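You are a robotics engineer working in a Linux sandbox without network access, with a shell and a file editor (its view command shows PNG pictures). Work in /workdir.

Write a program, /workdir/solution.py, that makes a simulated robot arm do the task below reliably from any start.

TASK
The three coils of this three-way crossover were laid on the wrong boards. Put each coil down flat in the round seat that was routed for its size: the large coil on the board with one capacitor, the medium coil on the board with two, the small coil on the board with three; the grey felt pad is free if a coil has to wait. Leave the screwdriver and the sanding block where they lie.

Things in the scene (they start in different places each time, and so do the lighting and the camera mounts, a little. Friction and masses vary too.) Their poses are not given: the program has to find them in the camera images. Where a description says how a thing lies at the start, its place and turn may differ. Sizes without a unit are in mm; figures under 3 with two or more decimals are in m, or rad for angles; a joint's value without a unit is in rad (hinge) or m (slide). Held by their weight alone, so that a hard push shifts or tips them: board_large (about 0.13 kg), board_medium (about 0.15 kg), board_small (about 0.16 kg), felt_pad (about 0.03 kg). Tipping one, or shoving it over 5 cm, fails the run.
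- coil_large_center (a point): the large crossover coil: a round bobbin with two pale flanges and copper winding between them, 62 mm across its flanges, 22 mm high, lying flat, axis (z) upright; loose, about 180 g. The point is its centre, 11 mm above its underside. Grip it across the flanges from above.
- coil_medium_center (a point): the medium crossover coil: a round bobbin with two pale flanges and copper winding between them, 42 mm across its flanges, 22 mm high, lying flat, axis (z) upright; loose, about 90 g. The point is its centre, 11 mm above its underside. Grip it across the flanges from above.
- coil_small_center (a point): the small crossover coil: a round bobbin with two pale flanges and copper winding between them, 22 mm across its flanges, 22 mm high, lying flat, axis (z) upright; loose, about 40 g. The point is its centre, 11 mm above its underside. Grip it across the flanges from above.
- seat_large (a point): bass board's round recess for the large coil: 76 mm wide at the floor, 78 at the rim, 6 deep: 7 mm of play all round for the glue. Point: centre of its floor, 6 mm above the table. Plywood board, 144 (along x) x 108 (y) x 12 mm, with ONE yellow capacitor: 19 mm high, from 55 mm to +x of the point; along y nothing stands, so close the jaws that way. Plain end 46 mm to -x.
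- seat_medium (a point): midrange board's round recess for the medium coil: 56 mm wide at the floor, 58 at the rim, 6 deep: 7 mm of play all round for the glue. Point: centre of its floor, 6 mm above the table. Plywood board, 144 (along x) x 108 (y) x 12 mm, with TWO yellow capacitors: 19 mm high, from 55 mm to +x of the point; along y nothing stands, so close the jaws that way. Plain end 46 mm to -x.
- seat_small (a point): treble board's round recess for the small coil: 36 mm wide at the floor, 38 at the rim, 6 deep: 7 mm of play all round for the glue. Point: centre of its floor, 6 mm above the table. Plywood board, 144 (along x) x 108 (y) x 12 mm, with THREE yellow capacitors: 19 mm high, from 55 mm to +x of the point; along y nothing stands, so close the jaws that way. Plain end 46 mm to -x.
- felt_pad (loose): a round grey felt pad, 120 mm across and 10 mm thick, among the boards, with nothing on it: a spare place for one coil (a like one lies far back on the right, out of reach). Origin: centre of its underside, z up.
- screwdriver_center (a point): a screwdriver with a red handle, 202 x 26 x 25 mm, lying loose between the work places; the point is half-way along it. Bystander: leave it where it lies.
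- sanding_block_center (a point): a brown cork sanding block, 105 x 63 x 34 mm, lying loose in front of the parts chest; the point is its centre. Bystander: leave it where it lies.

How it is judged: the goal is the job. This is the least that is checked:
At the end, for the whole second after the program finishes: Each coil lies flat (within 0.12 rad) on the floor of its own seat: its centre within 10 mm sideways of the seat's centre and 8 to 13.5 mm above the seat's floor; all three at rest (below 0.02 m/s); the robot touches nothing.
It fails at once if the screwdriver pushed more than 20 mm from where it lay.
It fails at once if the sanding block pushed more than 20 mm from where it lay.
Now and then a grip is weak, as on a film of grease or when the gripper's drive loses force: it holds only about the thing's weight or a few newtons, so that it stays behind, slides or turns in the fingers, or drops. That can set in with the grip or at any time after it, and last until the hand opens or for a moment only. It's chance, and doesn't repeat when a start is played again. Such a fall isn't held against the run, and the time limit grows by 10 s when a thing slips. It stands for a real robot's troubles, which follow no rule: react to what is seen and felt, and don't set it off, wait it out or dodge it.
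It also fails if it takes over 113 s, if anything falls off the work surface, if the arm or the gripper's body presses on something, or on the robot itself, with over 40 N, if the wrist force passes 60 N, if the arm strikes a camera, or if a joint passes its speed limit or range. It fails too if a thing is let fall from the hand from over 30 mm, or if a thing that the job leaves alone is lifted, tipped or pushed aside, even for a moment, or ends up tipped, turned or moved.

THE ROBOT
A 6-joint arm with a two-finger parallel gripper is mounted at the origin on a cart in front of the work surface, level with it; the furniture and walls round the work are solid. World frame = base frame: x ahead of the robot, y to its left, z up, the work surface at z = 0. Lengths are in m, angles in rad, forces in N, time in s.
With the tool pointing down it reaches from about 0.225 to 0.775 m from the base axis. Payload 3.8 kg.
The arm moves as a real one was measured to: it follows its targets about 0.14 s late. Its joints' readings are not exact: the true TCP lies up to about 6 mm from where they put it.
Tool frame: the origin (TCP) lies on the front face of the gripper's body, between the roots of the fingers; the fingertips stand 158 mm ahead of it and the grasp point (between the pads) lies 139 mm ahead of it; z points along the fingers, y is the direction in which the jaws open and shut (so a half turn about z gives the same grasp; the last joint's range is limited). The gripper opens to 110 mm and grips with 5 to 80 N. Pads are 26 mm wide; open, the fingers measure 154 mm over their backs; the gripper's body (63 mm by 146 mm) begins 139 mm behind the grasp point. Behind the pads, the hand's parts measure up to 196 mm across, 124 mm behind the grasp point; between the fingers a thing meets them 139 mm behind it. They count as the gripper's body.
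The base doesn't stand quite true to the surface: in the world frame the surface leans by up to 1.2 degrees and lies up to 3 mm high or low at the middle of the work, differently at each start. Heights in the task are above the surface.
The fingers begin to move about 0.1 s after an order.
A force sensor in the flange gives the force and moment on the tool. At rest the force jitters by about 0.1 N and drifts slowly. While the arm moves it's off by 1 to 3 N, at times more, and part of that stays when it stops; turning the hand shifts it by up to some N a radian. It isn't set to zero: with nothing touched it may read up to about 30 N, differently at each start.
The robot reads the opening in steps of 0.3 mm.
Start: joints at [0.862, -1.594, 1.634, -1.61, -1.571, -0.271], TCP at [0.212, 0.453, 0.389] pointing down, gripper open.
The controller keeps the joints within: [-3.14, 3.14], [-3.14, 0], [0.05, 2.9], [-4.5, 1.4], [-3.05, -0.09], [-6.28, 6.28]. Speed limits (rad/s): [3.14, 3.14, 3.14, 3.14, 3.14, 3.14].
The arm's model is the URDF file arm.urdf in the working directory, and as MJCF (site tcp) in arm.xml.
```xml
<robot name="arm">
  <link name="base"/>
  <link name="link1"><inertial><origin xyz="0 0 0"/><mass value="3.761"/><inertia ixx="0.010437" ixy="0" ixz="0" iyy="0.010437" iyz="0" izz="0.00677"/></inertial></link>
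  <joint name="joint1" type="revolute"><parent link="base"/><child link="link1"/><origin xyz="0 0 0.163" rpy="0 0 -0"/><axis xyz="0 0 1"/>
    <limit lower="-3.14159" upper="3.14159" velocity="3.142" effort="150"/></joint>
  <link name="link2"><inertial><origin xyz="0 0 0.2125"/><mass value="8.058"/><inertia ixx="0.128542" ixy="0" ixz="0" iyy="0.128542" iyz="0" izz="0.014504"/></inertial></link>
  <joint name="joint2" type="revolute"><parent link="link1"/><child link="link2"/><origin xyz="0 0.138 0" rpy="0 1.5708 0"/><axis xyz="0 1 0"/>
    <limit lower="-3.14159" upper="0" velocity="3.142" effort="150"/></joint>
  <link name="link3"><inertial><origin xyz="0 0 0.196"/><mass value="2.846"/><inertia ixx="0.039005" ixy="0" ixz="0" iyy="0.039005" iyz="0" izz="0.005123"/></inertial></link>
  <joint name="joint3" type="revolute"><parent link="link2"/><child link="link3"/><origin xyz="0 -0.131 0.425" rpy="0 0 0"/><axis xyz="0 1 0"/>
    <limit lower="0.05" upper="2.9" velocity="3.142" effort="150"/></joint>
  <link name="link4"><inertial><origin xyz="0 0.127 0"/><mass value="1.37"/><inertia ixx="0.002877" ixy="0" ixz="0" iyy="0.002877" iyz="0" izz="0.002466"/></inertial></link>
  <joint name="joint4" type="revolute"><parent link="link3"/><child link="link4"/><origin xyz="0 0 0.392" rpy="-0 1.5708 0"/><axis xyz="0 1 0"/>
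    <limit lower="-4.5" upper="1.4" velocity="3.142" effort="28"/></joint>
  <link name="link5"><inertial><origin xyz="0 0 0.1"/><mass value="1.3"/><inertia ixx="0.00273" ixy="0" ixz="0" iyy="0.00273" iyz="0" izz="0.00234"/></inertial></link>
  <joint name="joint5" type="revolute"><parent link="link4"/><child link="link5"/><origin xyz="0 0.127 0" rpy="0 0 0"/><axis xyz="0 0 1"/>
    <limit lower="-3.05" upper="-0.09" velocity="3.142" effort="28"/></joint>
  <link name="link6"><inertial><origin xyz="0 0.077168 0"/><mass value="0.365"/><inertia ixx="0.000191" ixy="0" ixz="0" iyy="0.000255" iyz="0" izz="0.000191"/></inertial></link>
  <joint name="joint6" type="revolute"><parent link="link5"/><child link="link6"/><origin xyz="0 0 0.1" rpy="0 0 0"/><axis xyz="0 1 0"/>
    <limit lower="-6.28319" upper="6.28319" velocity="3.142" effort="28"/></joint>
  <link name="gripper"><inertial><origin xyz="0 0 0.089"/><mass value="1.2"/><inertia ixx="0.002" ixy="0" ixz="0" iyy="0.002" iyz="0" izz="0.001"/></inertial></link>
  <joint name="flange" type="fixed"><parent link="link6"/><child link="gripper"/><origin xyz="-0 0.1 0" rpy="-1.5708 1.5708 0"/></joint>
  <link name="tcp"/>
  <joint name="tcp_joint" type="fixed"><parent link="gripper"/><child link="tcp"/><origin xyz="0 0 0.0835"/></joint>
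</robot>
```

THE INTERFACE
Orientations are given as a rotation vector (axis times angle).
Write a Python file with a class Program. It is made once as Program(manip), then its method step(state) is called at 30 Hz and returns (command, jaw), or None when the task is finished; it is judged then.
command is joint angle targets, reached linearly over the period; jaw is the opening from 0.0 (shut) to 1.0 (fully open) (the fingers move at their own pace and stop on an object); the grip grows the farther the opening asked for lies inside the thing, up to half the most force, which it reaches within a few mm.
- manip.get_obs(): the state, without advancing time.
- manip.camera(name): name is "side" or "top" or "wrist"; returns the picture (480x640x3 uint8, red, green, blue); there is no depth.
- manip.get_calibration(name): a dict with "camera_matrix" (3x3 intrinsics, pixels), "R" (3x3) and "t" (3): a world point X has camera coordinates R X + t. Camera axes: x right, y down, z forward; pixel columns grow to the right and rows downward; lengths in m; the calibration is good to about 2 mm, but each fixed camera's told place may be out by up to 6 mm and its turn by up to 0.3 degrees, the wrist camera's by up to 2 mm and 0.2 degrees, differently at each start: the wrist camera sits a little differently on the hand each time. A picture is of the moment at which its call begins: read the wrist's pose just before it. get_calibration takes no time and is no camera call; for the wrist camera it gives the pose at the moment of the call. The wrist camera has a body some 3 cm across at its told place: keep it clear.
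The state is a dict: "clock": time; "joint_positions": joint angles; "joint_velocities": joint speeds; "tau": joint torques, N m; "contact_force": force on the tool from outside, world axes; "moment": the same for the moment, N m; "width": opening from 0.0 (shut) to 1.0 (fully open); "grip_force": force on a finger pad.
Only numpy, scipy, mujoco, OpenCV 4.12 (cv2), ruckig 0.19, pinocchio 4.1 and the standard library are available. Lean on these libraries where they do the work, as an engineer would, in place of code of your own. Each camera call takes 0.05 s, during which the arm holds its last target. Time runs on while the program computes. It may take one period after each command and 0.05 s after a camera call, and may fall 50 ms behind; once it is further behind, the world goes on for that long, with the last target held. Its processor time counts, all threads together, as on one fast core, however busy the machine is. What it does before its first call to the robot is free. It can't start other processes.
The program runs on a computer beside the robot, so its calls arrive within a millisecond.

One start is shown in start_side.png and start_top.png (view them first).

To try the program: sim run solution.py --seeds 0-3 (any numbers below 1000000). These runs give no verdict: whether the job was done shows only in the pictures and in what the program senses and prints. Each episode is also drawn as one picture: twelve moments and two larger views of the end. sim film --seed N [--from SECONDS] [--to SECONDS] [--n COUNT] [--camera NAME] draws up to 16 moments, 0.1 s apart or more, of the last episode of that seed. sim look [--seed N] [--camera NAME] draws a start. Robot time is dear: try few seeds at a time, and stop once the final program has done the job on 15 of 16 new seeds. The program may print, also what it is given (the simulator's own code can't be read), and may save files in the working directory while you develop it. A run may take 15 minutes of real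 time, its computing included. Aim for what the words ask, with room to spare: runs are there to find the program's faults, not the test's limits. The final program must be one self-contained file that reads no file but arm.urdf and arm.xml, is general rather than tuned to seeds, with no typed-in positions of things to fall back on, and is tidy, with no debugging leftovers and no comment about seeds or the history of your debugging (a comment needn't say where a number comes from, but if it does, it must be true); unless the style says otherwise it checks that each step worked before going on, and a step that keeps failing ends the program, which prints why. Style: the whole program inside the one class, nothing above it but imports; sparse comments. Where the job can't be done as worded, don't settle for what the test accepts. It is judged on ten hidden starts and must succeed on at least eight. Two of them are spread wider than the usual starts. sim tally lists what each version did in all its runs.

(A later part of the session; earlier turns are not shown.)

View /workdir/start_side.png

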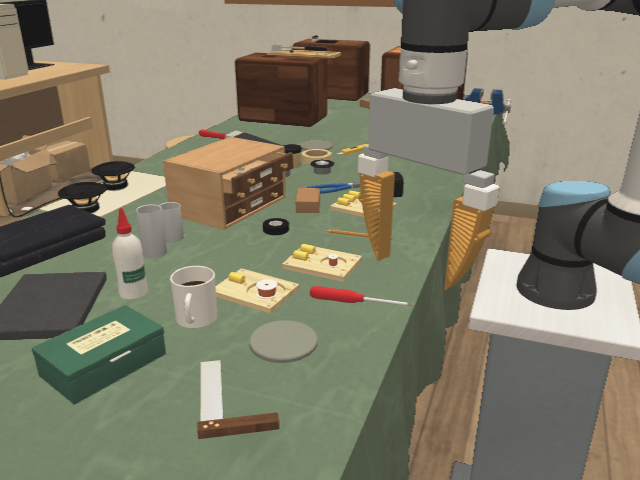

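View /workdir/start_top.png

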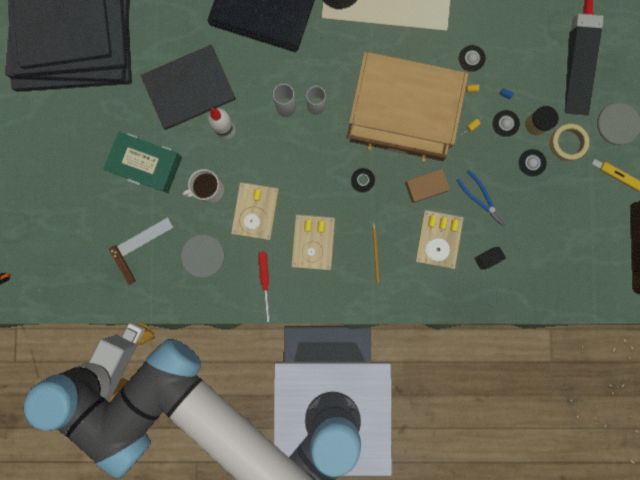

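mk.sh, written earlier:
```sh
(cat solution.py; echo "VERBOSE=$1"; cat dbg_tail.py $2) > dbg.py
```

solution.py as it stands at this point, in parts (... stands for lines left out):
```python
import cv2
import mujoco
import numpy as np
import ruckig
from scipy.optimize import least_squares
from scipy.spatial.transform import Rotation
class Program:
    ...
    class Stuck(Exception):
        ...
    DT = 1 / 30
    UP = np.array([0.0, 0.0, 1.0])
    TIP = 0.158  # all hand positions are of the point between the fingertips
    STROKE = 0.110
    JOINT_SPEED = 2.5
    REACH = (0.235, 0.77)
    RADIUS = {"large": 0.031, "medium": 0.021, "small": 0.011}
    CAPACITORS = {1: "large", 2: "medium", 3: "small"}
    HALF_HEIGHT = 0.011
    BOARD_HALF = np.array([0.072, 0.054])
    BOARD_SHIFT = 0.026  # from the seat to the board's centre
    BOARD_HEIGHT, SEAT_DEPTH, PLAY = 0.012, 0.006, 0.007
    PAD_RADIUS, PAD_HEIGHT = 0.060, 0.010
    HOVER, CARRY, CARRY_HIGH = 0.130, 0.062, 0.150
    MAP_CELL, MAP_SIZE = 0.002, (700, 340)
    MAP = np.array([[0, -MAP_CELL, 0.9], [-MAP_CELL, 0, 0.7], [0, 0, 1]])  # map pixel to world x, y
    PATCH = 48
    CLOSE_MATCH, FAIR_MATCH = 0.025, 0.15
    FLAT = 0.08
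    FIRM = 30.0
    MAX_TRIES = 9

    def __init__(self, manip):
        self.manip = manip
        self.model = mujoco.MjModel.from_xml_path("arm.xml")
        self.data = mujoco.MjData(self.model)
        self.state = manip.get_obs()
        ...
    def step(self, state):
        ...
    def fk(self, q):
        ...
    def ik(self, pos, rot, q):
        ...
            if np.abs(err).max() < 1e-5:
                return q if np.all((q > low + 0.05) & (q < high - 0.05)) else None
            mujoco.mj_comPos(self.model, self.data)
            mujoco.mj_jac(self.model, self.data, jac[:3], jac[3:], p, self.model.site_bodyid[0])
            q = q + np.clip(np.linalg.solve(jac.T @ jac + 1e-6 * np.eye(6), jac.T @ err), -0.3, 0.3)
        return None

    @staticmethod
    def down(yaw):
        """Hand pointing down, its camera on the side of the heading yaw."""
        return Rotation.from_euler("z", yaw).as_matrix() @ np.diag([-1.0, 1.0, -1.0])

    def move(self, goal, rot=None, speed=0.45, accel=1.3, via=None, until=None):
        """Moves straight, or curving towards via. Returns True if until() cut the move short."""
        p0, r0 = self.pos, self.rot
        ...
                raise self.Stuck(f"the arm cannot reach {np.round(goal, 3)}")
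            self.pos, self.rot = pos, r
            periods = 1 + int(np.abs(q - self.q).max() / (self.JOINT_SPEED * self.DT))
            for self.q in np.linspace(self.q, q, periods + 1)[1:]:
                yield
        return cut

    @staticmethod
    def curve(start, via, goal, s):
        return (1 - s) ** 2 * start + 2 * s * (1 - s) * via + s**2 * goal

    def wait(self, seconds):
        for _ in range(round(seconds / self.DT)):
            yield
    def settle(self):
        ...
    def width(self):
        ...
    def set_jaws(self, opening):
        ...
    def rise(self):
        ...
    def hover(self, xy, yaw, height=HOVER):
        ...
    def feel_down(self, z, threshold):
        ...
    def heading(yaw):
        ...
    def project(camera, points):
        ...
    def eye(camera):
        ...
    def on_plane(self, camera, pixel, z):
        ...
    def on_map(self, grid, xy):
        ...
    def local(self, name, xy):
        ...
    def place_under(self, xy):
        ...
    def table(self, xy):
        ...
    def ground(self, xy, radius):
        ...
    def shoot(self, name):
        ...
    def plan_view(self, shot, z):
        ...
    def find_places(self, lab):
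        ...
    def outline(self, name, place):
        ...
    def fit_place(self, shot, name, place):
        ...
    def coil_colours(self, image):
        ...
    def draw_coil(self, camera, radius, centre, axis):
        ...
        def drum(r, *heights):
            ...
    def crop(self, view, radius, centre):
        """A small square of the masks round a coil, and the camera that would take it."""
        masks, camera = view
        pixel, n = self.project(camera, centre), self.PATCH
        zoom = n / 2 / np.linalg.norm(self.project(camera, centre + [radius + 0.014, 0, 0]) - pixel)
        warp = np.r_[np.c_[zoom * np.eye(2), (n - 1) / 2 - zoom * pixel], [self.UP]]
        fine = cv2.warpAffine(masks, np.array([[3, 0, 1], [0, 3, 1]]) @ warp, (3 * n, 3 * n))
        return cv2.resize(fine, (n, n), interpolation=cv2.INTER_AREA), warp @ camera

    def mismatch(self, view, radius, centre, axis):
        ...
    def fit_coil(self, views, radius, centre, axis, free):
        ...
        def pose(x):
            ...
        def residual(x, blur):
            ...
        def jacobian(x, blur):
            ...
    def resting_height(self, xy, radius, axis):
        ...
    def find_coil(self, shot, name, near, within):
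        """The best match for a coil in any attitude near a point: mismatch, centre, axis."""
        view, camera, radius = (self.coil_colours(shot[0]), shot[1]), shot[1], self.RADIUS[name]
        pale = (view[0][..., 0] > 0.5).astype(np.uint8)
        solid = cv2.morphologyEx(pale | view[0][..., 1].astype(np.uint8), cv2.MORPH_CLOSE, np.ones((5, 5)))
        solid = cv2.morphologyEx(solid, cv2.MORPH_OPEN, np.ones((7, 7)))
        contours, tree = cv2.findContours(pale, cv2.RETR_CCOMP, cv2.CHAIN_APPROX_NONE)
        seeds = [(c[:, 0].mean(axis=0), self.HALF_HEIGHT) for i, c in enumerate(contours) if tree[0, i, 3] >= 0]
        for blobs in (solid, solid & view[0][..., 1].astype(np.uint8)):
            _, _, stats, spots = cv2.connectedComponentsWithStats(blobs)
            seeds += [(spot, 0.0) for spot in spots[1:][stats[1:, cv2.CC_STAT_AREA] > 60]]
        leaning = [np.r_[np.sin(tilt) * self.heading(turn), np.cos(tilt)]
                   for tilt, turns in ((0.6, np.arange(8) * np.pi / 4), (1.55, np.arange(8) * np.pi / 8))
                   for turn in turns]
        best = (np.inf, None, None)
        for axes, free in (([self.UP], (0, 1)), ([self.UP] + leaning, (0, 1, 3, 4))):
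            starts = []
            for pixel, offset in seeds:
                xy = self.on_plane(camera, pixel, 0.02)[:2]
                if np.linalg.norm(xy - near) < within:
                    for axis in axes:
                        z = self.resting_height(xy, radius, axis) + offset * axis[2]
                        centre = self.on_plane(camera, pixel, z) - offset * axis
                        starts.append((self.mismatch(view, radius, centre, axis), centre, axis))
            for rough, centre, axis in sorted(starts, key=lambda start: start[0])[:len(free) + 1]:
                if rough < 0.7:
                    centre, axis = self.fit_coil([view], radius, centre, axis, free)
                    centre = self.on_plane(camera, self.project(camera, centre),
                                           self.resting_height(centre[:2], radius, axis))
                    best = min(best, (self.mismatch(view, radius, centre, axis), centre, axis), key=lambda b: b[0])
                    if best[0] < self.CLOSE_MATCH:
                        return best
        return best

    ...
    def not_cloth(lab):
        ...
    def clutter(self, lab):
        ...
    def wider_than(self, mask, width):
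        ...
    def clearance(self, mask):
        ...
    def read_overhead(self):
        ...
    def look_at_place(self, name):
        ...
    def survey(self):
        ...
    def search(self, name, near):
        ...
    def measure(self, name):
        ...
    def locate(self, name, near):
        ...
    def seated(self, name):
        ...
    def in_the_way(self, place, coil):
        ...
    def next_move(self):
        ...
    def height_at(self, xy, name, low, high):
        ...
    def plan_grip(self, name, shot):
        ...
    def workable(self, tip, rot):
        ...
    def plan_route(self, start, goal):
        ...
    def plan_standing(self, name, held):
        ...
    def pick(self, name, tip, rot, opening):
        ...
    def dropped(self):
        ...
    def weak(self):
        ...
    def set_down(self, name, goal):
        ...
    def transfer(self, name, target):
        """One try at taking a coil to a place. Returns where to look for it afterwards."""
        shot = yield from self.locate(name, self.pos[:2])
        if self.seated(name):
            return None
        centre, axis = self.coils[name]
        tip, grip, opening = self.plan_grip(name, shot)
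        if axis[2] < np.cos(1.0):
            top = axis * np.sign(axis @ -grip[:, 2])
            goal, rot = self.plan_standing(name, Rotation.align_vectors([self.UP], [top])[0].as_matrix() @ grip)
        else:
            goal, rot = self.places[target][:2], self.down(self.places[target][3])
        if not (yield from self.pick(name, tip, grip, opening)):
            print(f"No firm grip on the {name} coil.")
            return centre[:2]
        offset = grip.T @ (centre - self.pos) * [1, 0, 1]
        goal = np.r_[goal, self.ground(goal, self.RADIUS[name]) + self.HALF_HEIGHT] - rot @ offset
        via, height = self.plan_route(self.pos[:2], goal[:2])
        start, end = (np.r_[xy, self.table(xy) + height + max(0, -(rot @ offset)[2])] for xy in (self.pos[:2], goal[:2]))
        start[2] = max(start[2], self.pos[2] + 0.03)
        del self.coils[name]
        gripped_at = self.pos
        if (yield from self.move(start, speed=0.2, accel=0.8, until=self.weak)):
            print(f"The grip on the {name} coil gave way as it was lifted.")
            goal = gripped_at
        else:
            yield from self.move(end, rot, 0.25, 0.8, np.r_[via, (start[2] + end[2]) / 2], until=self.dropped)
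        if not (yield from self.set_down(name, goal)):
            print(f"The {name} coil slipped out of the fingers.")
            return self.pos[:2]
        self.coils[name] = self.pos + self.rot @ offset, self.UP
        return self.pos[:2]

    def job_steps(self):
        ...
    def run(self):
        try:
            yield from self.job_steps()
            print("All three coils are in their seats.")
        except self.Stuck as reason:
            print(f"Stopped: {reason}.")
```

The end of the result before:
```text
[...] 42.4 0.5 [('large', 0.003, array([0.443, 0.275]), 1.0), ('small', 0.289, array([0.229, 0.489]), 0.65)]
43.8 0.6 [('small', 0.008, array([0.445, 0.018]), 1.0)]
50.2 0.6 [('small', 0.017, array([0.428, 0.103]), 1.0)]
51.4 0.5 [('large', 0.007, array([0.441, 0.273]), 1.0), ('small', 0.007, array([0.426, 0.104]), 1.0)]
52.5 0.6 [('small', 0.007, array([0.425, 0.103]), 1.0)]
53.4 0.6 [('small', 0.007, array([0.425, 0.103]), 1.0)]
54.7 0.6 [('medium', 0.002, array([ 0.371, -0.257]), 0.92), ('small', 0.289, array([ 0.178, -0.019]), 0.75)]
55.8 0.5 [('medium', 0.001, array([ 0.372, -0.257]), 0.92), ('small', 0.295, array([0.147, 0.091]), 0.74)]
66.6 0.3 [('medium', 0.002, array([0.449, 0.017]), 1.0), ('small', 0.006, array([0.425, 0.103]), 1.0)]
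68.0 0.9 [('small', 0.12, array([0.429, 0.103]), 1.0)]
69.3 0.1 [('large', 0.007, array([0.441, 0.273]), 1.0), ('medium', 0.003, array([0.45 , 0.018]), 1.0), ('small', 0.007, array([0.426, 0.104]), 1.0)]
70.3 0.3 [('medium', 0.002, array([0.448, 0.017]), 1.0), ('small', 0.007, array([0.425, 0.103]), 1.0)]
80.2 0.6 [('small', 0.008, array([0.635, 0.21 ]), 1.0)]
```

```bash
cd /workdir; python - <<'E'
s=open('solution.py').read()
a=s.index("        best = (np.inf, None, None)\n"); b=s.index("    @staticmethod\n    def not_cloth")
s=s[:a]+'''
        def refine(centre, axis, free):
            centre, axis = self.fit_coil([view], radius, centre, axis, free)
            centre = self.on_plane(camera, self.project(camera, centre), self.resting_height(centre[:2], radius, axis))
            return self.mismatch(view, radius, centre, axis), centre, axis

        best = (np.inf, None, None)
        for axes, free in (([self.UP], (0, 1)), ([self.UP] + leaning, (0, 1, 3, 4))):
            starts = []
            for pixel, offset in seeds:
                xy = self.on_plane(camera, pixel, 0.02)[:2]
                if np.linalg.norm(xy - near) < within:
                    for axis in axes:
                        z = self.resting_height(xy, radius, axis) + offset * axis[2]
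                        centre = self.on_plane(camera, pixel, z) - offset * axis
                        starts.append((self.mismatch(view, radius, centre, axis), centre, axis))
            for rough, centre, axis in sorted(starts, key=lambda start: start[0])[:len(free) + 1]:
                if rough < 0.7:
                    best = min(best, refine(centre, axis, free), key=lambda match: match[0])
                    if best[0] < self.CLOSE_MATCH:
                        tipped = refine(*best[1:], (0, 1, 3, 4))
                        return tipped if tipped[0] < 0.5 * best[0] else best
        return best

'''+s[b:]
s=s.replace("seeds = [(c","cues = [(c").replace("seeds += [","cues += [").replace("offset in seeds","offset in cues")
open('solution.py','w').write(s)
E
grep -n seed solution.py; sh mk.sh 0 drop_tail.py; sim run dbg.py --seeds 10,14,15,16,17 | grep -v -e ' firm ' -e ' weak '
```

```text
seed 10: ran (100.62 s, 2.71 s of it while the program computed)
  peaks (forces smoothed over 0.04 s; joint_speed as a share of its limit): {'wrist_N': 18.83, 'joint_speed': 0.75}
  printed:
    [12.7] FORCED DROP medium [0.5973 0.0327 0.0659]
    The medium coil slipped out of the fingers.
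    [16.7] measure medium (array([0.6067, 0.0365, 0.0186]), array([-0.372 ,  0.0056,  0.9282])) 0.004 -3.2
    [22.5] FORCED DROP large [0.3994 0.297  0.07  ]
    The large coil slipped out of the fingers.
    [28.7] measure large (array([0.3873, 0.2553, 0.0198]), array([-0.0173, -0.0217,  0.9996])) 0.001 0.0
    [32.1] measure large (array([0.3874, 0.2554, 0.0201]), array([-0.0124, -0.0361,  0.9993])) 0.001 0.0
    [51.5] FORCED DROP small [0.4081 0.1221 0.0686]
    The small coil slipped out of the fingers.
    [58.0] measure small (array([0.3727, 0.1845, 0.0186]), array([ 0.1832, -0.9831,  0.0035])) 0.023 0.0
    [60.5] measure medium (array([0.6065, 0.0365, 0.0185]), array([-0.3679,  0.0097,  0.9298])) 0.004 -3.3
    [69.3] feel place False 0.0 w 38.3 gf 40.0
    [75.4] measure small (array([0.3728, 0.1842, 0.0187]), array([ 0.1857, -0.9825,  0.0151])) 0.022 0.0
    All three coils are in their seats.
    data/r_1799217054048521170.pkl final mm {'large': array([-0.9,  1.9]), 'medium': array([1.8, 2.1]), 'small': array([0.6, 2.5])}
seed 14: ran (67.77 s, 1.65 s of it while the program computed)
  peaks (forces smoothed over 0.04 s; joint_speed as a share of its limit): {'wrist_N': 20.48, 'joint_speed': 0.52}
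  printed:
    [12.6] FORCED DROP medium [0.6087 0.117  0.0673]
    The medium coil slipped out of the fingers.
    [16.4] measure medium (array([0.6255, 0.1169, 0.0171]), array([-0.0254,  0.0026,  0.9997])) 0.001 -0.0
    [22.3] FORCED DROP large [0.4724 0.1753 0.065 ]
    The large coil slipped out of the fingers.
    [26.3] measure large (array([0.4837, 0.1552, 0.028 ]), array([-0.0304, -0.0014,  0.9995])) 0.001 -0.0
    [29.3] measure large (array([0.4837, 0.1552, 0.0282]), array([-0.0285, -0.0025,  0.9996])) 0.001 -0.0
    [45.4] FORCED DROP small [ 0.486  -0.1007  0.0669]
    The small coil slipped out of the fingers.
    [49.9] measure small (array([ 0.4969, -0.033 ,  0.0165]), array([ 0.0414, -0.9987,  0.0294])) 0.026 -0.0
    [52.1] measure medium (array([0.6262, 0.1171, 0.0172]), array([-0.0268,  0.0016,  0.9996])) 0.002 -0.0
    [66.4] measure small (array([ 0.4969, -0.033 ,  0.0166]), array([ 0.0094, -0.9993,  0.0367])) 0.024 -0.0
    Stopped: there is no room for the fingers beside the small coil.
    data/r_1799217053208154519.pkl final mm {'medium': array([ 0.6, -0.4]), 'large': array([0.8, 0.3]), 'small': array([ 136.8, -289.3])}
seed 15: ran (91.15 s, 1.15 s of it while the program computed)
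  peaks (forces smoothed over 0.04 s; joint_speed as a share of its limit): {'wrist_N': 14.42, 'joint_speed': 0.46}
  printed:
    The grip on the medium coil gave way as it was lifted.
    [19.9] FORCED DROP medium [0.6816 0.1465 0.0675]
    The medium coil slipped out of the fingers.
    [28.6] FORCED DROP large [ 0.4581 -0.2276  0.0613]
    The large coil slipped out of the fingers.
    [32.8] measure large (array([ 0.4517, -0.1611,  0.0119]), array([ 0.0218, -0.0081,  0.9997])) 0.001 -0.0
    [34.8] measure large (array([ 0.4517, -0.1609,  0.012 ]), array([ 0.0186, -0.0183,  0.9997])) 0.001 -0.0
    [52.9] FORCED DROP small [0.4549 0.2618 0.0678]
    The small coil slipped out of the fingers.
    [57.0] measure small (array([0.4417, 0.1793, 0.0159]), array([ 0.0059, -0.022 ,  0.9997])) 0.004 -0.0
    The grip on the medium coil gave way as it was lifted.
    [63.8] feel place False 0.0 w 40.5 gf 2.7
    [79.4] measure small (array([0.4417, 0.1793, 0.0163]), array([ 0.0146, -0.0248,  0.9996])) 0.004 -0.0
    All three coils are in their seats.
    data/r_1799217051860812255.pkl final mm {'medium': array([0.6, 2.8]), 'large': array([4.3, 2.6]), 'small': array([1.1, 2.2])}
seed 16: ran (114.11 s, 1.93 s of it while the program computed)
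  peaks (forces smoothed over 0.04 s; joint_speed as a share of its limit): {'wrist_N': 12.61, 'joint_speed': 0.57}
  printed:
    The grip on the medium coil gave way as it was lifted.
    The grip on the medium coil gave way as it was lifted.
    [19.0] feel place False 0.0 w 39.9 gf 4.6
    The grip on the medium coil gave way as it was lifted.
    [25.2] feel place False 0.0 w 39.5 gf 5.7
    [31.6] FORCED DROP medium [ 0.4819 -0.2054  0.0722]
    The medium coil slipped out of the fingers.
    [37.3] measure medium (array([ 0.4839, -0.1817,  0.0218]), array([0.0276, 0.0268, 0.9993])) 0.002 0.0
    [44.4] FORCED DROP large [0.5511 0.112  0.0699]
    The large coil slipped out of the fingers.
    [50.1] measure large (array([0.5589, 0.1042, 0.0289]), array([-0.009 ,  0.0068,  0.9999])) 0.003 0.0
    [52.1] measure large (array([0.559 , 0.1042, 0.0289]), array([0.0009, 0.011 , 0.9999])) 0.004 0.0
    [68.8] FORCED DROP small [0.4718 0.2864 0.0683]
    The small coil slipped out of the fingers.
    [73.3] measure small (array([0.4722, 0.2478, 0.0178]), array([0.1141, 0.9934, 0.0148])) 0.012 0.0
    [75.8] measure medium (array([ 0.4839, -0.1818,  0.0217]), array([0.0189, 0.0268, 0.9995])) 0.002 0.0
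    [89.7] measure small (array([0.4722, 0.2478, 0.0178]), array([0.1166, 0.993 , 0.0162])) 0.011 0.0
    [99.8] feel place False 0.0 w 10.3 gf 40.0
    All three coils are in their seats.
    data/r_1799217056883117597.pkl final mm {'large': array([0.5, 0.6]), 'medium': array([0.3, 0.6]), 'small': array([0.6, 1. ])}
seed 17: ran (87.53 s, 1.35 s of it while the program computed)
  peaks (forces smoothed over 0.04 s; joint_speed as a share of its limit): {'wrist_N': 15.4, 'joint_speed': 0.38}
  printed:
    [12.7] FORCED DROP medium [0.4838 0.0162 0.0686]
    The medium coil slipped out of the fingers.
    [20.8] FORCED DROP large [0.4891 0.2628 0.0721]
    The large coil slipped out of the fingers.
    [25.1] measure large (array([0.5132, 0.2159, 0.0216]), array([-0.0149, -0.0291,  0.9995])) 0.001 -0.0
    [28.8] measure large (array([0.5133, 0.2159, 0.0219]), array([-0.0187, -0.0377,  0.9991])) 0.001 -0.0
    The grip on the small coil gave way as it was lifted.
    [44.1] feel place False 0.0 w 19.6 gf 3.7
    The grip on the small coil gave way as it was lifted.
    [50.2] feel place False 0.0 w 19.0 gf 6.8
    [58.0] FORCED DROP small [0.6089 0.051  0.0686]
    The small coil slipped out of the fingers.
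    [62.2] measure small (array([0.6112, 0.0629, 0.0193]), array([ 0.0081, -0.0149,  0.9999])) 0.004 -0.0
    [76.5] measure small (array([0.6112, 0.0631, 0.0193]), array([-0.0034, -0.0126,  0.9999])) 0.004 -0.0
    All three coils are in their seats.
    data/r_1799217102102501101.pkl final mm {'medium': array([0.8, 0.2]), 'large': array([0.6, 0.6]), 'small': array([0.7, 0.5])}
seed 10 drawn, picture: /workdir/pics/film_40_10.png
seed 14 drawn, picture: /workdir/pics/film_40_14.png
seed 15 drawn, picture: /workdir/pics/film_40_15.png
seed 16 drawn, picture: /workdir/pics/film_40_16.png
seed 17 drawn, picture: /workdir/pics/film_40_17.png
5 run
```

```bash
cd /workdir; python -c "
import pickle,cv2,numpy as np
d=pickle.load(open('data/r_1799217053208154519.pkl','rb')); print(d['shots'][-1][3])
cv2.imwrite('m.png',np.hstack([d['shots'][i][2][0][...,::-1] for i in (0,-2,-1)]))"
```

View /workdir/m.png

```text
{'small': array([ 0.41551804,  0.27646205,  0.01429873, -0.18451192]), 'medium': array([ 0.4415708 , -0.22392557,  0.01792555,  0.10241289]), 'large': array([0.50641654, 0.10852964, 0.01609543, 0.24063907]), 'pad': array([0.70783898, 0.11911278, 0.01655852, 0.        ])}
```

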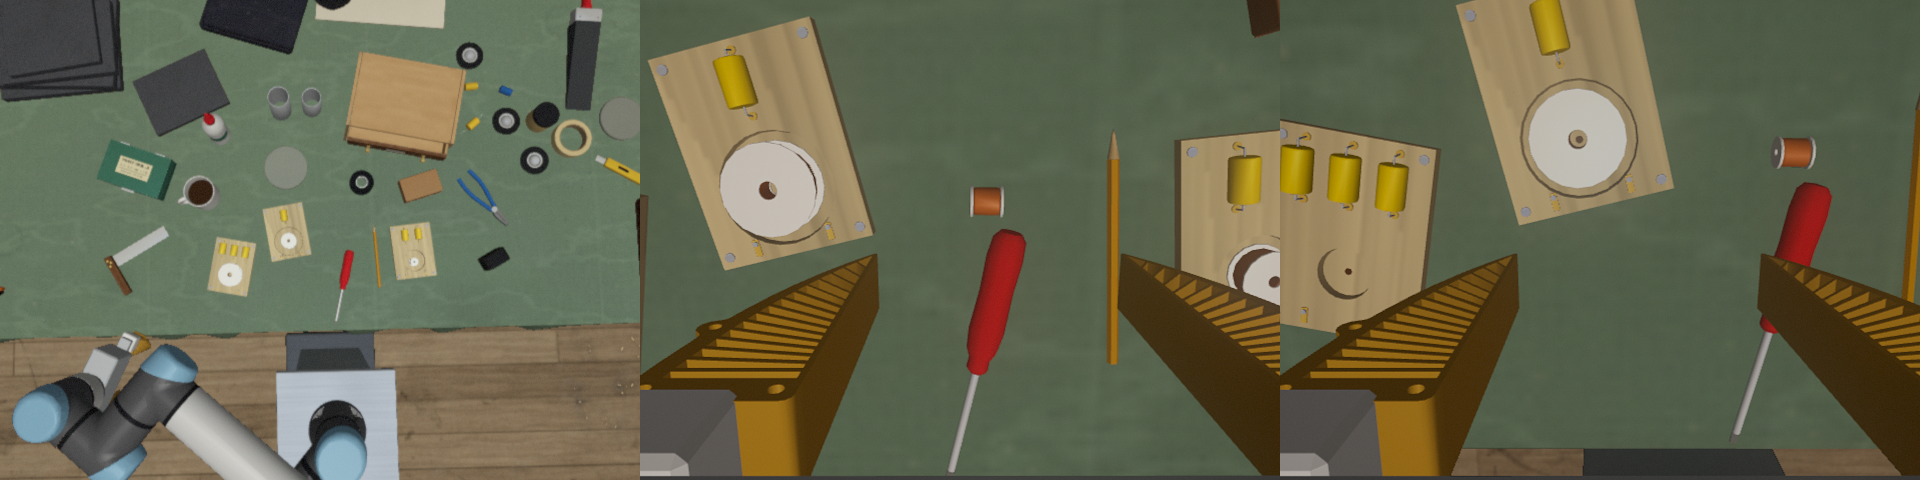

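```bash
cd /workdir; python - <<'E'
s=open('solution.py').read()
s=s.replace('''            print("All three coils are in their seats.")
''','''            offsets = ", ".join(f"{name} {1000 * np.linalg.norm(self.local(name, self.coils[name][0][:2])):.1f} mm"
                                for name in self.RADIUS)
            print(f"All three coils are in their seats. Off centre: {offsets}.")
''')
s=s.replace("    PATCH = 48\n","    PATCH = 48  # pixels across the picture patch in which a coil is matched\n").replace("    FLAT = 0.08\n    FIRM = 30.0\n","    FLAT = 0.08  # most tilt of a coil that lies flat\n    FIRM = 30.0  # least pad force of a sound grip\n")
s=s.replace('"""A 48-pixel','"""A small')
s=s.replace('''        start, end = (np.r_[xy, self.table(xy) + height + max(0, -(rot @ offset)[2])] for xy in (self.pos[:2], goal[:2]))
''','''        height += max(0, -(rot @ offset)[2])
        start, end = (np.r_[xy, self.table(xy) + height] for xy in (self.pos[:2], goal[:2]))
''')
open('solution.py','w').write(s)
E
awk 'length>120' solution.py; cat solution.py | sed -n '1,150p;440,760p'
```

```text
            risk = 2 * np.mean(self.on_map(self.off_clutter, path) < 0.025) + 2 * np.mean(self.on_map(self.off_edge, path) < 0.1)
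import cv2
import mujoco
import numpy as np
import ruckig
from scipy.optimize import least_squares
from scipy.spatial.transform import Rotation


class Program:
    """Puts the three coils in their seats. Each action is a generator that yields once per period."""

    class Stuck(Exception):
        pass

    DT = 1 / 30
    UP = np.array([0.0, 0.0, 1.0])
    TIP = 0.158  # all hand positions are of the point between the fingertips
    STROKE = 0.110
    JOINT_SPEED = 2.5
    REACH = (0.235, 0.77)
    RADIUS = {"large": 0.031, "medium": 0.021, "small": 0.011}
    CAPACITORS = {1: "large", 2: "medium", 3: "small"}
    HALF_HEIGHT = 0.011
    BOARD_HALF = np.array([0.072, 0.054])
    BOARD_SHIFT = 0.026  # from the seat to the board's centre
    BOARD_HEIGHT, SEAT_DEPTH, PLAY = 0.012, 0.006, 0.007
    PAD_RADIUS, PAD_HEIGHT = 0.060, 0.010
    HOVER, CARRY, CARRY_HIGH = 0.130, 0.062, 0.150
    MAP_CELL, MAP_SIZE = 0.002, (700, 340)
    MAP = np.array([[0, -MAP_CELL, 0.9], [-MAP_CELL, 0, 0.7], [0, 0, 1]])  # map pixel to world x, y
    PATCH = 48  # pixels across the picture patch in which a coil is matched
    CLOSE_MATCH, FAIR_MATCH = 0.025, 0.15
    FLAT = 0.08  # most tilt of a coil that lies flat
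    FIRM = 30.0  # least pad force of a sound grip
    MAX_TRIES = 9

    def __init__(self, manip):
        self.manip = manip
        self.model = mujoco.MjModel.from_xml_path("arm.xml")
        self.data = mujoco.MjData(self.model)
        self.state = manip.get_obs()
        self.q = np.array(self.state["joint_positions"], float)
        self.pos, self.rot = self.fk(self.q)
        self.opening = self.STROKE
        self.places = {}  # name: x, y, top z and yaw of a board at its seat, or of the pad
        self.coils = {}  # name: centre, axis
        self.stale = set()  # places that a falling coil may have disturbed
        self.off_clutter = self.off_bulky = self.off_edge = None  # distance maps
        self.job = self.run()

    def step(self, state):
        self.state = state
        try:
            next(self.job)
        except StopIteration:
            return None
        return self.q.copy(), float(np.clip(self.opening / self.STROKE, 0, 1))

    # Motion

    def fk(self, q):
        self.data.qpos[:] = q
        mujoco.mj_kinematics(self.model, self.data)
        rot = self.data.site_xmat[0].reshape(3, 3).copy()
        return self.data.site_xpos[0] + self.TIP * rot[:, 2], rot

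    def ik(self, pos, rot, q):
        jac = np.zeros((6, 6))
        low, high = self.model.jnt_range.T
        for _ in range(40):
            p, r = self.fk(q)
            err = np.r_[pos - p, Rotation.from_matrix(rot @ r.T).as_rotvec()]
            if np.abs(err).max() < 1e-5:
                return q if np.all((q > low + 0.05) & (q < high - 0.05)) else None
            mujoco.mj_comPos(self.model, self.data)
            mujoco.mj_jac(self.model, self.data, jac[:3], jac[3:], p, self.model.site_bodyid[0])
            q = q + np.clip(np.linalg.solve(jac.T @ jac + 1e-6 * np.eye(6), jac.T @ err), -0.3, 0.3)
        return None

    @staticmethod
    def down(yaw):
        """Hand pointing down, its camera on the side of the heading yaw."""
        return Rotation.from_euler("z", yaw).as_matrix() @ np.diag([-1.0, 1.0, -1.0])

    def move(self, goal, rot=None, speed=0.45, accel=1.3, via=None, until=None):
        """Moves straight, or curving towards via. Returns True if until() cut the move short."""
        p0, r0 = self.pos, self.rot
        via = (p0 + goal) / 2 if via is None else via
        turn = Rotation.from_matrix((r0 if rot is None else rot) @ r0.T).as_rotvec()
        span = max(np.linalg.norm(via - p0) + np.linalg.norm(goal - via), 0.3 * np.linalg.norm(turn), 1e-4)
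        otg, inp, out = ruckig.Ruckig(1, self.DT), ruckig.InputParameter(1), ruckig.OutputParameter(1)
        inp.current_position, inp.target_position = [0.0], [span]
        inp.max_velocity, inp.max_acceleration, inp.max_jerk = [speed], [accel], [8 * accel]
        cut, result = False, ruckig.Result.Working
        while result == ruckig.Result.Working:
            if until and not cut and until():
                if speed < 0.03:
                    return True
                cut = True
                inp.control_interface = ruckig.ControlInterface.Velocity
                inp.max_acceleration, inp.max_jerk = [2.0], [40.0]
            result = otg.update(inp, out)
            out.pass_to_input(inp)
            s = min(out.new_position[0] / span, 1.0)
            pos, r = self.curve(p0, via, goal, s), Rotation.from_rotvec(s * turn).as_matrix() @ r0
            q = self.ik(pos, r, self.q)
            if q is None or np.abs(q - self.q).max() > 0.4:
                raise self.Stuck(f"the arm cannot reach {np.round(goal, 3)}")
            self.pos, self.rot = pos, r
            periods = 1 + int(np.abs(q - self.q).max() / (self.JOINT_SPEED * self.DT))
            for self.q in np.linspace(self.q, q, periods + 1)[1:]:
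                yield
        return cut

    @staticmethod
    def curve(start, via, goal, s):
        return (1 - s) ** 2 * start + 2 * s * (1 - s) * via + s**2 * goal

    def wait(self, seconds):
        for _ in range(round(seconds / self.DT)):
            yield

    def settle(self):
        yield from self.wait(0.2)
        for _ in range(20):
            if np.abs(self.state["joint_positions"] - self.q).max() < 6e-4:
                return
            yield

    def width(self):
        return self.state["width"] * self.STROKE

    def set_jaws(self, opening):
        self.opening = opening
        yield from self.wait(0.2)
        recent = []
        for _ in range(60):
            recent = recent[-3:] + [self.width()]
            if len(recent) == 4 and np.ptp(recent) < 5e-4:
                return
            yield

    def rise(self):
        if self.pos[2] < self.HOVER - 0.02:
            yield from self.move(np.r_[self.pos[:2], self.HOVER])

    def hover(self, xy, yaw, height=HOVER):
        yield from self.rise()
        self.opening = self.STROKE
        distance = np.linalg.norm(xy)
            self.places.update(self.find_places(lab))
            if len(self.places) == 4:
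                clutter = self.clutter(lab)
                solid = cv2.morphologyEx(clutter, cv2.MORPH_CLOSE, np.ones((3, 3)))
                # What reaches the near side of the map lies beyond the table's edge.
                labels = cv2.connectedComponents(self.wider_than(solid, 0.02))[1]
                beyond = (np.isin(labels, labels[-1]) & (labels > 0)).astype(np.uint8)
                self.off_clutter, self.off_edge = self.clearance(clutter), self.clearance(beyond)
                self.off_bulky = self.clearance(self.wider_than(solid & (1 - beyond), 0.04))
                return
            yield
        raise self.Stuck(f"the top camera shows only {sorted(self.places)} of the three boards and the pad")

    def look_at_place(self, name):
        for _ in range(3):
            place = self.places[name]
            back = 0.045 if name == "pad" else 0.005
            shot = yield from self.hover(place[:2] - back * self.heading(place[3]), place[3])
            fitted = self.fit_place(shot, name, place)
            if fitted is None:
                fitted = self.fit_place(shot, name, self.find_places(self.plan_view(shot, place[2])).get(name, place))
            if fitted is not None:
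                self.places[name] = fitted
                self.stale.discard(name)
                return shot
        raise self.Stuck(f"the wrist camera cannot make out the edges of the place '{name}'")

    def survey(self):
        todo = set(self.places)
        while todo:
            name = max(todo, key=lambda n: np.arctan2(self.places[n][1], self.places[n][0]))
            todo.remove(name)
            shot = yield from self.look_at_place(name)
            matches = {c: self.find_coil(shot, c, self.places[name][:2], 0.05) for c in self.RADIUS}
            coil = min(matches, key=lambda c: matches[c][0])
            if matches[coil][0] < self.FAIR_MATCH:
                self.coils[coil] = matches[coil][1:]

    def search(self, name, near):
        """Finds a coil roughly: first round a point, then over the whole work area."""
        middle = np.mean([place[:2] for place in self.places.values()], axis=0)
        spots = [(near, self.HOVER, 0.0), (near - [0.07, 0], 0.28, 0.0), (near + [0, 0.07], 0.28, -np.pi / 2)]
        spots += [(middle + [dx, dy], 0.28, 0.0) for dx, side in ((-0.17, 1), (0.05, -1))
                  for dy in side * np.array([-0.3, 0.0, 0.3])]
        for xy, height, yaw in spots:
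            shot = yield from self.hover(xy, yaw, height)
            mismatch, centre, axis = self.find_coil(shot, name, xy, 0.5)
            if mismatch < self.FAIR_MATCH:
                self.coils[name] = centre, axis
                return
        raise self.Stuck(f"the {name} coil is nowhere to be seen")

    def measure(self, name):
        """Looks at a coil from just above it. Returns the picture, or None if it isn't where it was."""
        xy, radius = self.coils.pop(name)[0][:2], self.RADIUS[name]
        under = self.place_under(xy)
        at_place = under is not None and np.linalg.norm(self.local(under, xy)) < 0.025
        shot = yield from (self.look_at_place(under) if at_place else self.hover(xy - [0.02, 0], 0.0))
        mismatch, centre, axis = self.find_coil(shot, name, xy, 0.06)
        if mismatch > self.FAIR_MATCH:
            return None
        views = [(self.coil_colours(shot[0]), shot[1])]
        if at_place and axis[2] > np.cos(self.FLAT) and mismatch < self.CLOSE_MATCH:
            centre[2] = self.ground(centre[:2], radius) + self.HALF_HEIGHT
            self.coils[name] = self.fit_coil(views, radius, centre, self.UP, (0, 1))
            return shot
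        # What it rests on is unknown, so its height comes from a second viewpoint.
        other = yield from self.hover(centre[:2] - [0.05, np.copysign(0.11, centre[1])], 0.0)
        views.append((self.coil_colours(other[0]), other[1]))
        sight = self.project(shot[1], centre)
        centre = min((self.on_plane(shot[1], sight, z) for z in centre[2] + np.arange(-0.02, 0.04, 0.004)),
                     key=lambda c: self.mismatch(views[1], radius, c, axis))
        centre, axis = self.fit_coil(views, radius, centre, axis, range(5))
        rest = self.resting_height(centre[:2], radius, axis)
        if not np.sin(2 * self.FLAT) < axis[2] < np.cos(self.FLAT) and abs(centre[2] - rest) < 0.007:
            centre = self.on_plane(shot[1], self.project(shot[1], centre), rest)
        self.coils[name] = centre, axis
        return shot

    def locate(self, name, near):
        for _ in range(3):
            if name not in self.coils:
                yield from self.search(name, near)
            shot = yield from self.measure(name)
            if shot is not None:
                return shot
        raise self.Stuck(f"the {name} coil cannot be made out from close by")

    # Planning

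    def seated(self, name):
        centre, axis = self.coils[name]
        return axis[2] > np.cos(self.FLAT) and np.linalg.norm(self.local(name, centre[:2])) < self.PLAY - 0.001

    def in_the_way(self, place, coil):
        return [other for other, (centre, _) in self.coils.items() if other != coil and
                np.linalg.norm(self.local(place, centre[:2])) < self.RADIUS[coil] + self.RADIUS[other] + 0.022]

    def next_move(self):
        todo = [name for name in ("medium", "large", "small") if name in self.stale or not self.seated(name)]
        for name in todo:
            if not self.in_the_way(name, name):
                return name, name
        for name in todo:
            if any(name in self.in_the_way(other, other) for other in todo) and not self.in_the_way("pad", name):
                return name, "pad"
        if todo:
            raise self.Stuck("the seats that are needed and the pad are all taken")
        return None

    def height_at(self, xy, name, low, high):
        """Height of what a fingertip would meet, the named coil aside."""
        z = self.ground(xy, np.inf)
        under = self.place_under(xy)
        if under is None:
            z += 0.035 if self.on_map(high, xy) else 0.009 * self.on_map(low, xy)
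        elif under != "pad":
            along, across = self.local(under, xy)
            count = next(n for n, board in self.CAPACITORS.items() if board == under)
            z += 0.019 * (0.053 < along < 0.090 and abs(across) < 0.016 * count - 0.004)
        for other, (centre, _) in self.coils.items():
            if other != name and np.linalg.norm(xy - centre[:2]) < self.RADIUS[other] + 0.003:
                z = max(z, centre[2] + self.HALF_HEIGHT)
        return z

    def plan_grip(self, name, shot):
        """Fingertip point, hand orientation and opening for gripping a coil across its flanges."""
        (centre, axis), radius = self.coils[name], self.RADIUS[name]
        low = self.clutter(self.plan_view(shot, self.table(centre[:2]) + 0.012))
        spot = np.linalg.solve(self.MAP, np.r_[centre[:2], 1])[:2]
        cv2.circle(low, np.int32(np.round(spot)), round((radius + 0.006) / self.MAP_CELL), 0, -1)
        high = cv2.dilate(self.wider_than(low, 0.013), np.ones((3, 3)))
        under = self.place_under(centre[:2])
        home = self.places[under][3] if under else 0.0
        tilt = np.arccos(min(axis[2], 1))
        if tilt < 0.3:
            hands = [(self.down(home + turn), centre + 0.01 * axis - 0.0105 * self.UP, 0.001 * abs(turn)
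                      + 0.02 * abs(axis[:2] @ self.heading(home + turn + np.pi / 2)))
                     for turn in np.arange(-6, 7) * np.pi / 12]
        else:
            hands = []
            for top in ([axis] if tilt < 1.3 else [axis, -axis]):
                angle, lean = np.arccos(top[2]), np.arctan2(top[1], top[0])
                swing = Rotation.from_rotvec(min(angle, np.pi / 4) * np.r_[self.heading(lean + np.pi / 2), 0])
                rot = swing.as_matrix() @ self.down(np.arctan(np.tan(lean)))
                hands.append((rot, centre - 0.002 * rot[:, 2] * (tilt > 1.0), 0.0))
        plans = []
        for rot, tip, cost in hands:
            if not self.workable(tip, rot):
                continue
            for gap in (0.010, 0.005):
                soles = [tip + rot[:, 0] * x + rot[:, 1] * side * (radius + y) for x in (-0.014, 0.0, 0.014)
                         for side in (-1, 1) for y in (0.001, gap + 0.001, gap + 0.008)]
                lift = max(0.0, max(self.height_at(p[:2], name, low, high) + 0.003 - p[2] for p in soles))
                plans.append((lift + cost + 0.001 * (gap < 0.01), lift, tip, rot, 2 * (radius + gap)))
        plans = [plan for plan in plans if plan[1] < 0.009]
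        if not plans:
            raise self.Stuck(f"there is no room for the fingers beside the {name} coil")
        _, lift, tip, rot, opening = min(plans, key=lambda plan: plan[0])
        return tip + lift * self.UP, rot, opening

    def workable(self, tip, rot):
        """Whether the arm can take this pose with its hand clear of the base and of bulky things."""
        if not self.REACH[0] < np.linalg.norm((tip - 0.34 * rot[:, 2])[:2]) < self.REACH[1] + 0.005:
            return False
        body = np.array([tip + rot @ [x, y, -back] for back in (0.12, 0.17, 0.22) for x in (-0.04, 0.04)
                         for y in np.linspace(-0.1, 0.1, 7)])
        return rot[2, 2] < -0.9 or self.on_map(self.off_bulky, body[:, :2]).min() > 0.02

    def plan_route(self, start, goal):
        """A curve that is short, stays off the clutter and well away from bulky things, and its height."""
        s = np.linspace(0, 1, 40)[:, None]
        across = (goal - start)[::-1] * [1, -1]
        routes = []
        for bend in np.linspace(-0.6, 0.6, 13):
            via = (start + goal) / 2 + bend * across
            path = self.curve(start, via, goal, s)
            room = self.on_map(self.off_bulky, path)
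            blocked = room.min() < min(0.065, room[0] - 0.003, room[-1] - 0.003) or room.min() < 0.01
            length = np.linalg.norm(np.diff(path, axis=0), axis=1).sum()
            risk = 2 * np.mean(self.on_map(self.off_clutter, path) < 0.025) + 2 * np.mean(self.on_map(self.off_edge, path) < 0.1)
            cost = length * (1 + risk) + 10 * blocked
            distance = np.linalg.norm(path, axis=1)
            if bend == 0 or self.REACH[0] + 0.08 < distance.min() and distance.max() < self.REACH[1]:
                routes.append((cost, via, self.CARRY_HIGH if blocked else self.CARRY))
        return min(routes, key=lambda route: route[0])[1:]

    def plan_standing(self, name, held):
        """Where, and with which hand pose, to stand up a coil that was gripped on its side."""
        grid = self.pos[:2] + np.mgrid[-0.3:0.3:0.03, -0.3:0.3:0.03].reshape(2, -1).T
        around = 0.06 * self.heading(np.arange(12) * np.pi / 6).T
        bare = [xy for xy in grid[self.on_map(self.off_clutter, grid) > 0.07]
                if not any(self.place_under(point) for point in xy + around)]
        for xy in [self.places["pad"][:2]] + sorted(bare, key=lambda xy: np.linalg.norm(xy - self.pos[:2])):
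            if any(np.linalg.norm(xy - c[:2]) < 0.1 for other, (c, _) in self.coils.items() if other != name):
                continue
            for turn in (0.0, 0.7, -0.7, 1.4, -1.4):
                rot = Rotation.from_euler("z", turn).as_matrix() @ held
                if self.workable(np.r_[xy, 0.02], rot):
                    return xy, rot
        raise self.Stuck(f"there is no room to stand the {name} coil up")

    # Handling

    def pick(self, name, tip, rot, opening):
        """Closes on the coil. Returns whether it is between the fingers."""
        diameter = 2 * self.RADIUS[name]
        self.opening = opening
        if rot[2, 2] > -0.99:
            yield from self.move(np.r_[tip[:2], self.HOVER], rot)
        yield from self.move(tip + 0.05 * self.UP, rot)
        yield from self.move(tip + 0.016 * self.UP, speed=0.15)
        yield from self.settle()
        if (yield from self.feel_down(tip[2], 4.0)):
            yield from self.move(self.pos + 0.003 * self.UP)
            if self.pos[2] > tip[2] + 0.006:
                return False
        yield from self.set_jaws(diameter - 0.018)
        if not self.dropped() and self.width() < diameter + 0.003 and not self.weak():
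            return True
        yield from self.set_jaws(opening)
        return False

    def dropped(self):
        return self.width() < self.opening + 0.002

    def weak(self):
        return self.state["grip_force"] < self.FIRM

    def set_down(self, name, goal):
        """Lowers the coil until it bears, then lets go. Returns False if it was lost before that."""
        # The margin allows for a coil that has slid down in the fingers.
        above = goal + 0.014 * self.UP
        if not self.dropped() and self.pos[2] > above[2]:
            yield from self.move(above, speed=0.2, accel=0.8, until=self.dropped)
        yield from self.settle()
        if self.dropped():
            return False
        yield from self.feel_down(goal[2] - 0.003, 2.5)
        yield from self.move(self.pos + 0.001 * self.UP)
        yield from self.set_jaws(2 * self.RADIUS[name] + 0.016)
        return True

    def transfer(self, name, target):
        """One try at taking a coil to a place. Returns where to look for it afterwards."""
        shot = yield from self.locate(name, self.pos[:2])
        if self.seated(name):
            return None
        centre, axis = self.coils[name]
        tip, grip, opening = self.plan_grip(name, shot)
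        if axis[2] < np.cos(1.0):
            top = axis * np.sign(axis @ -grip[:, 2])
            goal, rot = self.plan_standing(name, Rotation.align_vectors([self.UP], [top])[0].as_matrix() @ grip)
        else:
            goal, rot = self.places[target][:2], self.down(self.places[target][3])
        if not (yield from self.pick(name, tip, grip, opening)):
            print(f"No firm grip on the {name} coil.")
            return centre[:2]
        offset = grip.T @ (centre - self.pos) * [1, 0, 1]
        goal = np.r_[goal, self.ground(goal, self.RADIUS[name]) + self.HALF_HEIGHT] - rot @ offset
        via, height = self.plan_route(self.pos[:2], goal[:2])
        height += max(0, -(rot @ offset)[2])
        start, end = (np.r_[xy, self.table(xy) + height] for xy in (self.pos[:2], goal[:2]))
        start[2] = max(start[2], self.pos[2] + 0.03)
        del self.coils[name]
        gripped_at = self.pos
        if (yield from self.move(start, speed=0.2, accel=0.8, until=self.weak)):
            print(f"The grip on the {name} coil gave way as it was lifted.")
            goal = gripped_at
        else:
            yield from self.move(end, rot, 0.25, 0.8, np.r_[via, (start[2] + end[2]) / 2], until=self.dropped)
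        if not (yield from self.set_down(name, goal)):
            print(f"The {name} coil slipped out of the fingers.")
            return self.pos[:2]
        self.coils[name] = self.pos + self.rot @ offset, self.UP
        return self.pos[:2]

    def job_steps(self):
        yield from self.read_overhead()
        yield from self.survey()
        for name in self.RADIUS:
            if name not in self.coils:
                yield from self.locate(name, self.pos[:2])
        tries = dict.fromkeys(self.RADIUS, 0)
        while move := self.next_move():
            name, target = move
            tries[name] += 1
            if tries[name] > self.MAX_TRIES:
                raise self.Stuck(f"the {name} coil is not in its seat after {self.MAX_TRIES} tries")
            if target in self.stale:
                yield from self.look_at_place(target)
            near = yield from self.transfer(name, target)
            if near is not None:
                if name not in self.coils:
                    self.stale |= {n for n, place in self.places.items() if np.linalg.norm(place[:2] - near) < 0.2}
                yield from self.locate(name, near)

    def run(self):
        try:
            yield from self.job_steps()
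            offsets = ", ".join(f"{name} {1000 * np.linalg.norm(self.local(name, self.coils[name][0][:2])):.1f} mm"
                                for name in self.RADIUS)
            print(f"All three coils are in their seats. Off centre: {offsets}.")
        except self.Stuck as reason:
            print(f"Stopped: {reason}.")
```

```bash
cd /workdir; python - <<'E'
s=open('solution.py').read()
def rep(a,b):
    global s
    assert s.count(a)==1,a
    s=s.replace(a,b)
rep('''            risk = 2 * np.mean(self.on_map(self.off_clutter, path) < 0.025) + 2 * np.mean(self.on_map(self.off_edge, path) < 0.1)
            cost = length * (1 + risk) + 10 * blocked
''','''            risk = np.mean(self.on_map(self.off_clutter, path) < 0.025)
            risk += np.mean(self.on_map(self.off_edge, path) < 0.1)
            cost = length * (1 + 2 * risk) + 10 * blocked
''')
rep('''            for self.q in np.linspace(self.q, q, periods + 1)[1:]:
                yield
''','''            for target in np.linspace(self.q, q, periods + 1)[1:]:
                self.q = target
                yield
''')
rep("                if speed < 0.03:\n","                if speed < 0.03:  # a creep needs no braking\n")
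open('solution.py','w').write(s)
E
sim run solution.py --seeds 1000-1007
```

```text
seed 1000: ran (50.69 s, 1.01 s of it while the program computed)
  peaks (forces smoothed over 0.04 s; joint_speed as a share of its limit): {'wrist_N': 17.77, 'joint_speed': 0.35}
  printed:
    All three coils are in their seats. Off centre: large 0.2 mm, medium 0.6 mm, small 0.9 mm.
seed 1001: ran (52.29 s, 0.94 s of it while the program computed)
  peaks (forces smoothed over 0.04 s; joint_speed as a share of its limit): {'wrist_N': 17.86, 'joint_speed': 0.47}
  printed:
    All three coils are in their seats. Off centre: large 1.1 mm, medium 0.6 mm, small 1.0 mm.
seed 1002: ran (58.5 s, 0.98 s of it while the program computed)
  peaks (forces smoothed over 0.04 s; joint_speed as a share of its limit): {'wrist_N': 17.05, 'joint_speed': 0.36}
  printed:
    The grip on the small coil gave way as it was lifted.
    All three coils are in their seats. Off centre: large 1.0 mm, medium 1.4 mm, small 0.8 mm.
seed 1003: ran (53.56 s, 1.01 s of it while the program computed)
  peaks (forces smoothed over 0.04 s; joint_speed as a share of its limit): {'wrist_N': 20.57, 'joint_speed': 0.39}
  printed:
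    All three coils are in their seats. Off centre: large 1.0 mm, medium 0.2 mm, small 0.9 mm.
seed 1004: ran (52.69 s, 1.14 s of it while the program computed)
  peaks (forces smoothed over 0.04 s; joint_speed as a share of its limit): {'wrist_N': 19.05, 'joint_speed': 0.36}
  printed:
    All three coils are in their seats. Off centre: large 0.2 mm, medium 0.7 mm, small 1.0 mm.
seed 1005: ran (53.18 s, 0.96 s of it while the program computed)
  peaks (forces smoothed over 0.04 s; joint_speed as a share of its limit): {'wrist_N': 20.88, 'joint_speed': 0.36}
  printed:
    All three coils are in their seats. Off centre: large 0.8 mm, medium 0.6 mm, small 1.5 mm.
seed 1006: ran (53.78 s, 0.92 s of it while the program computed)
  peaks (forces smoothed over 0.04 s; joint_speed as a share of its limit): {'wrist_N': 14.92, 'joint_speed': 0.42}
  printed:
    All three coils are in their seats. Off centre: large 2.1 mm, medium 1.6 mm, small 1.0 mm.
seed 1007: ran (50.72 s, 1.0 s of it while the program computed)
  peaks (forces smoothed over 0.04 s; joint_speed as a share of its limit): {'wrist_N': 15.14, 'joint_speed': 0.33}
  printed:
    All three coils are in their seats. Off centre: large 1.6 mm, medium 1.1 mm, small 1.5 mm.
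seed 1000 drawn, picture: /workdir/pics/film_48_1000.png
seed 1001 drawn, picture: /workdir/pics/film_48_1001.png
seed 1002 drawn, picture: /workdir/pics/film_48_1002.png
seed 1003 drawn, picture: /workdir/pics/film_48_1003.png
seed 1004 drawn, picture: /workdir/pics/film_48_1004.png
seed 1005 drawn, picture: /workdir/pics/film_48_1005.png
seed 1006 drawn, picture: /workdir/pics/film_48_1006.png
seed 1007 drawn, picture: /workdir/pics/film_48_1007.png
8 run
```

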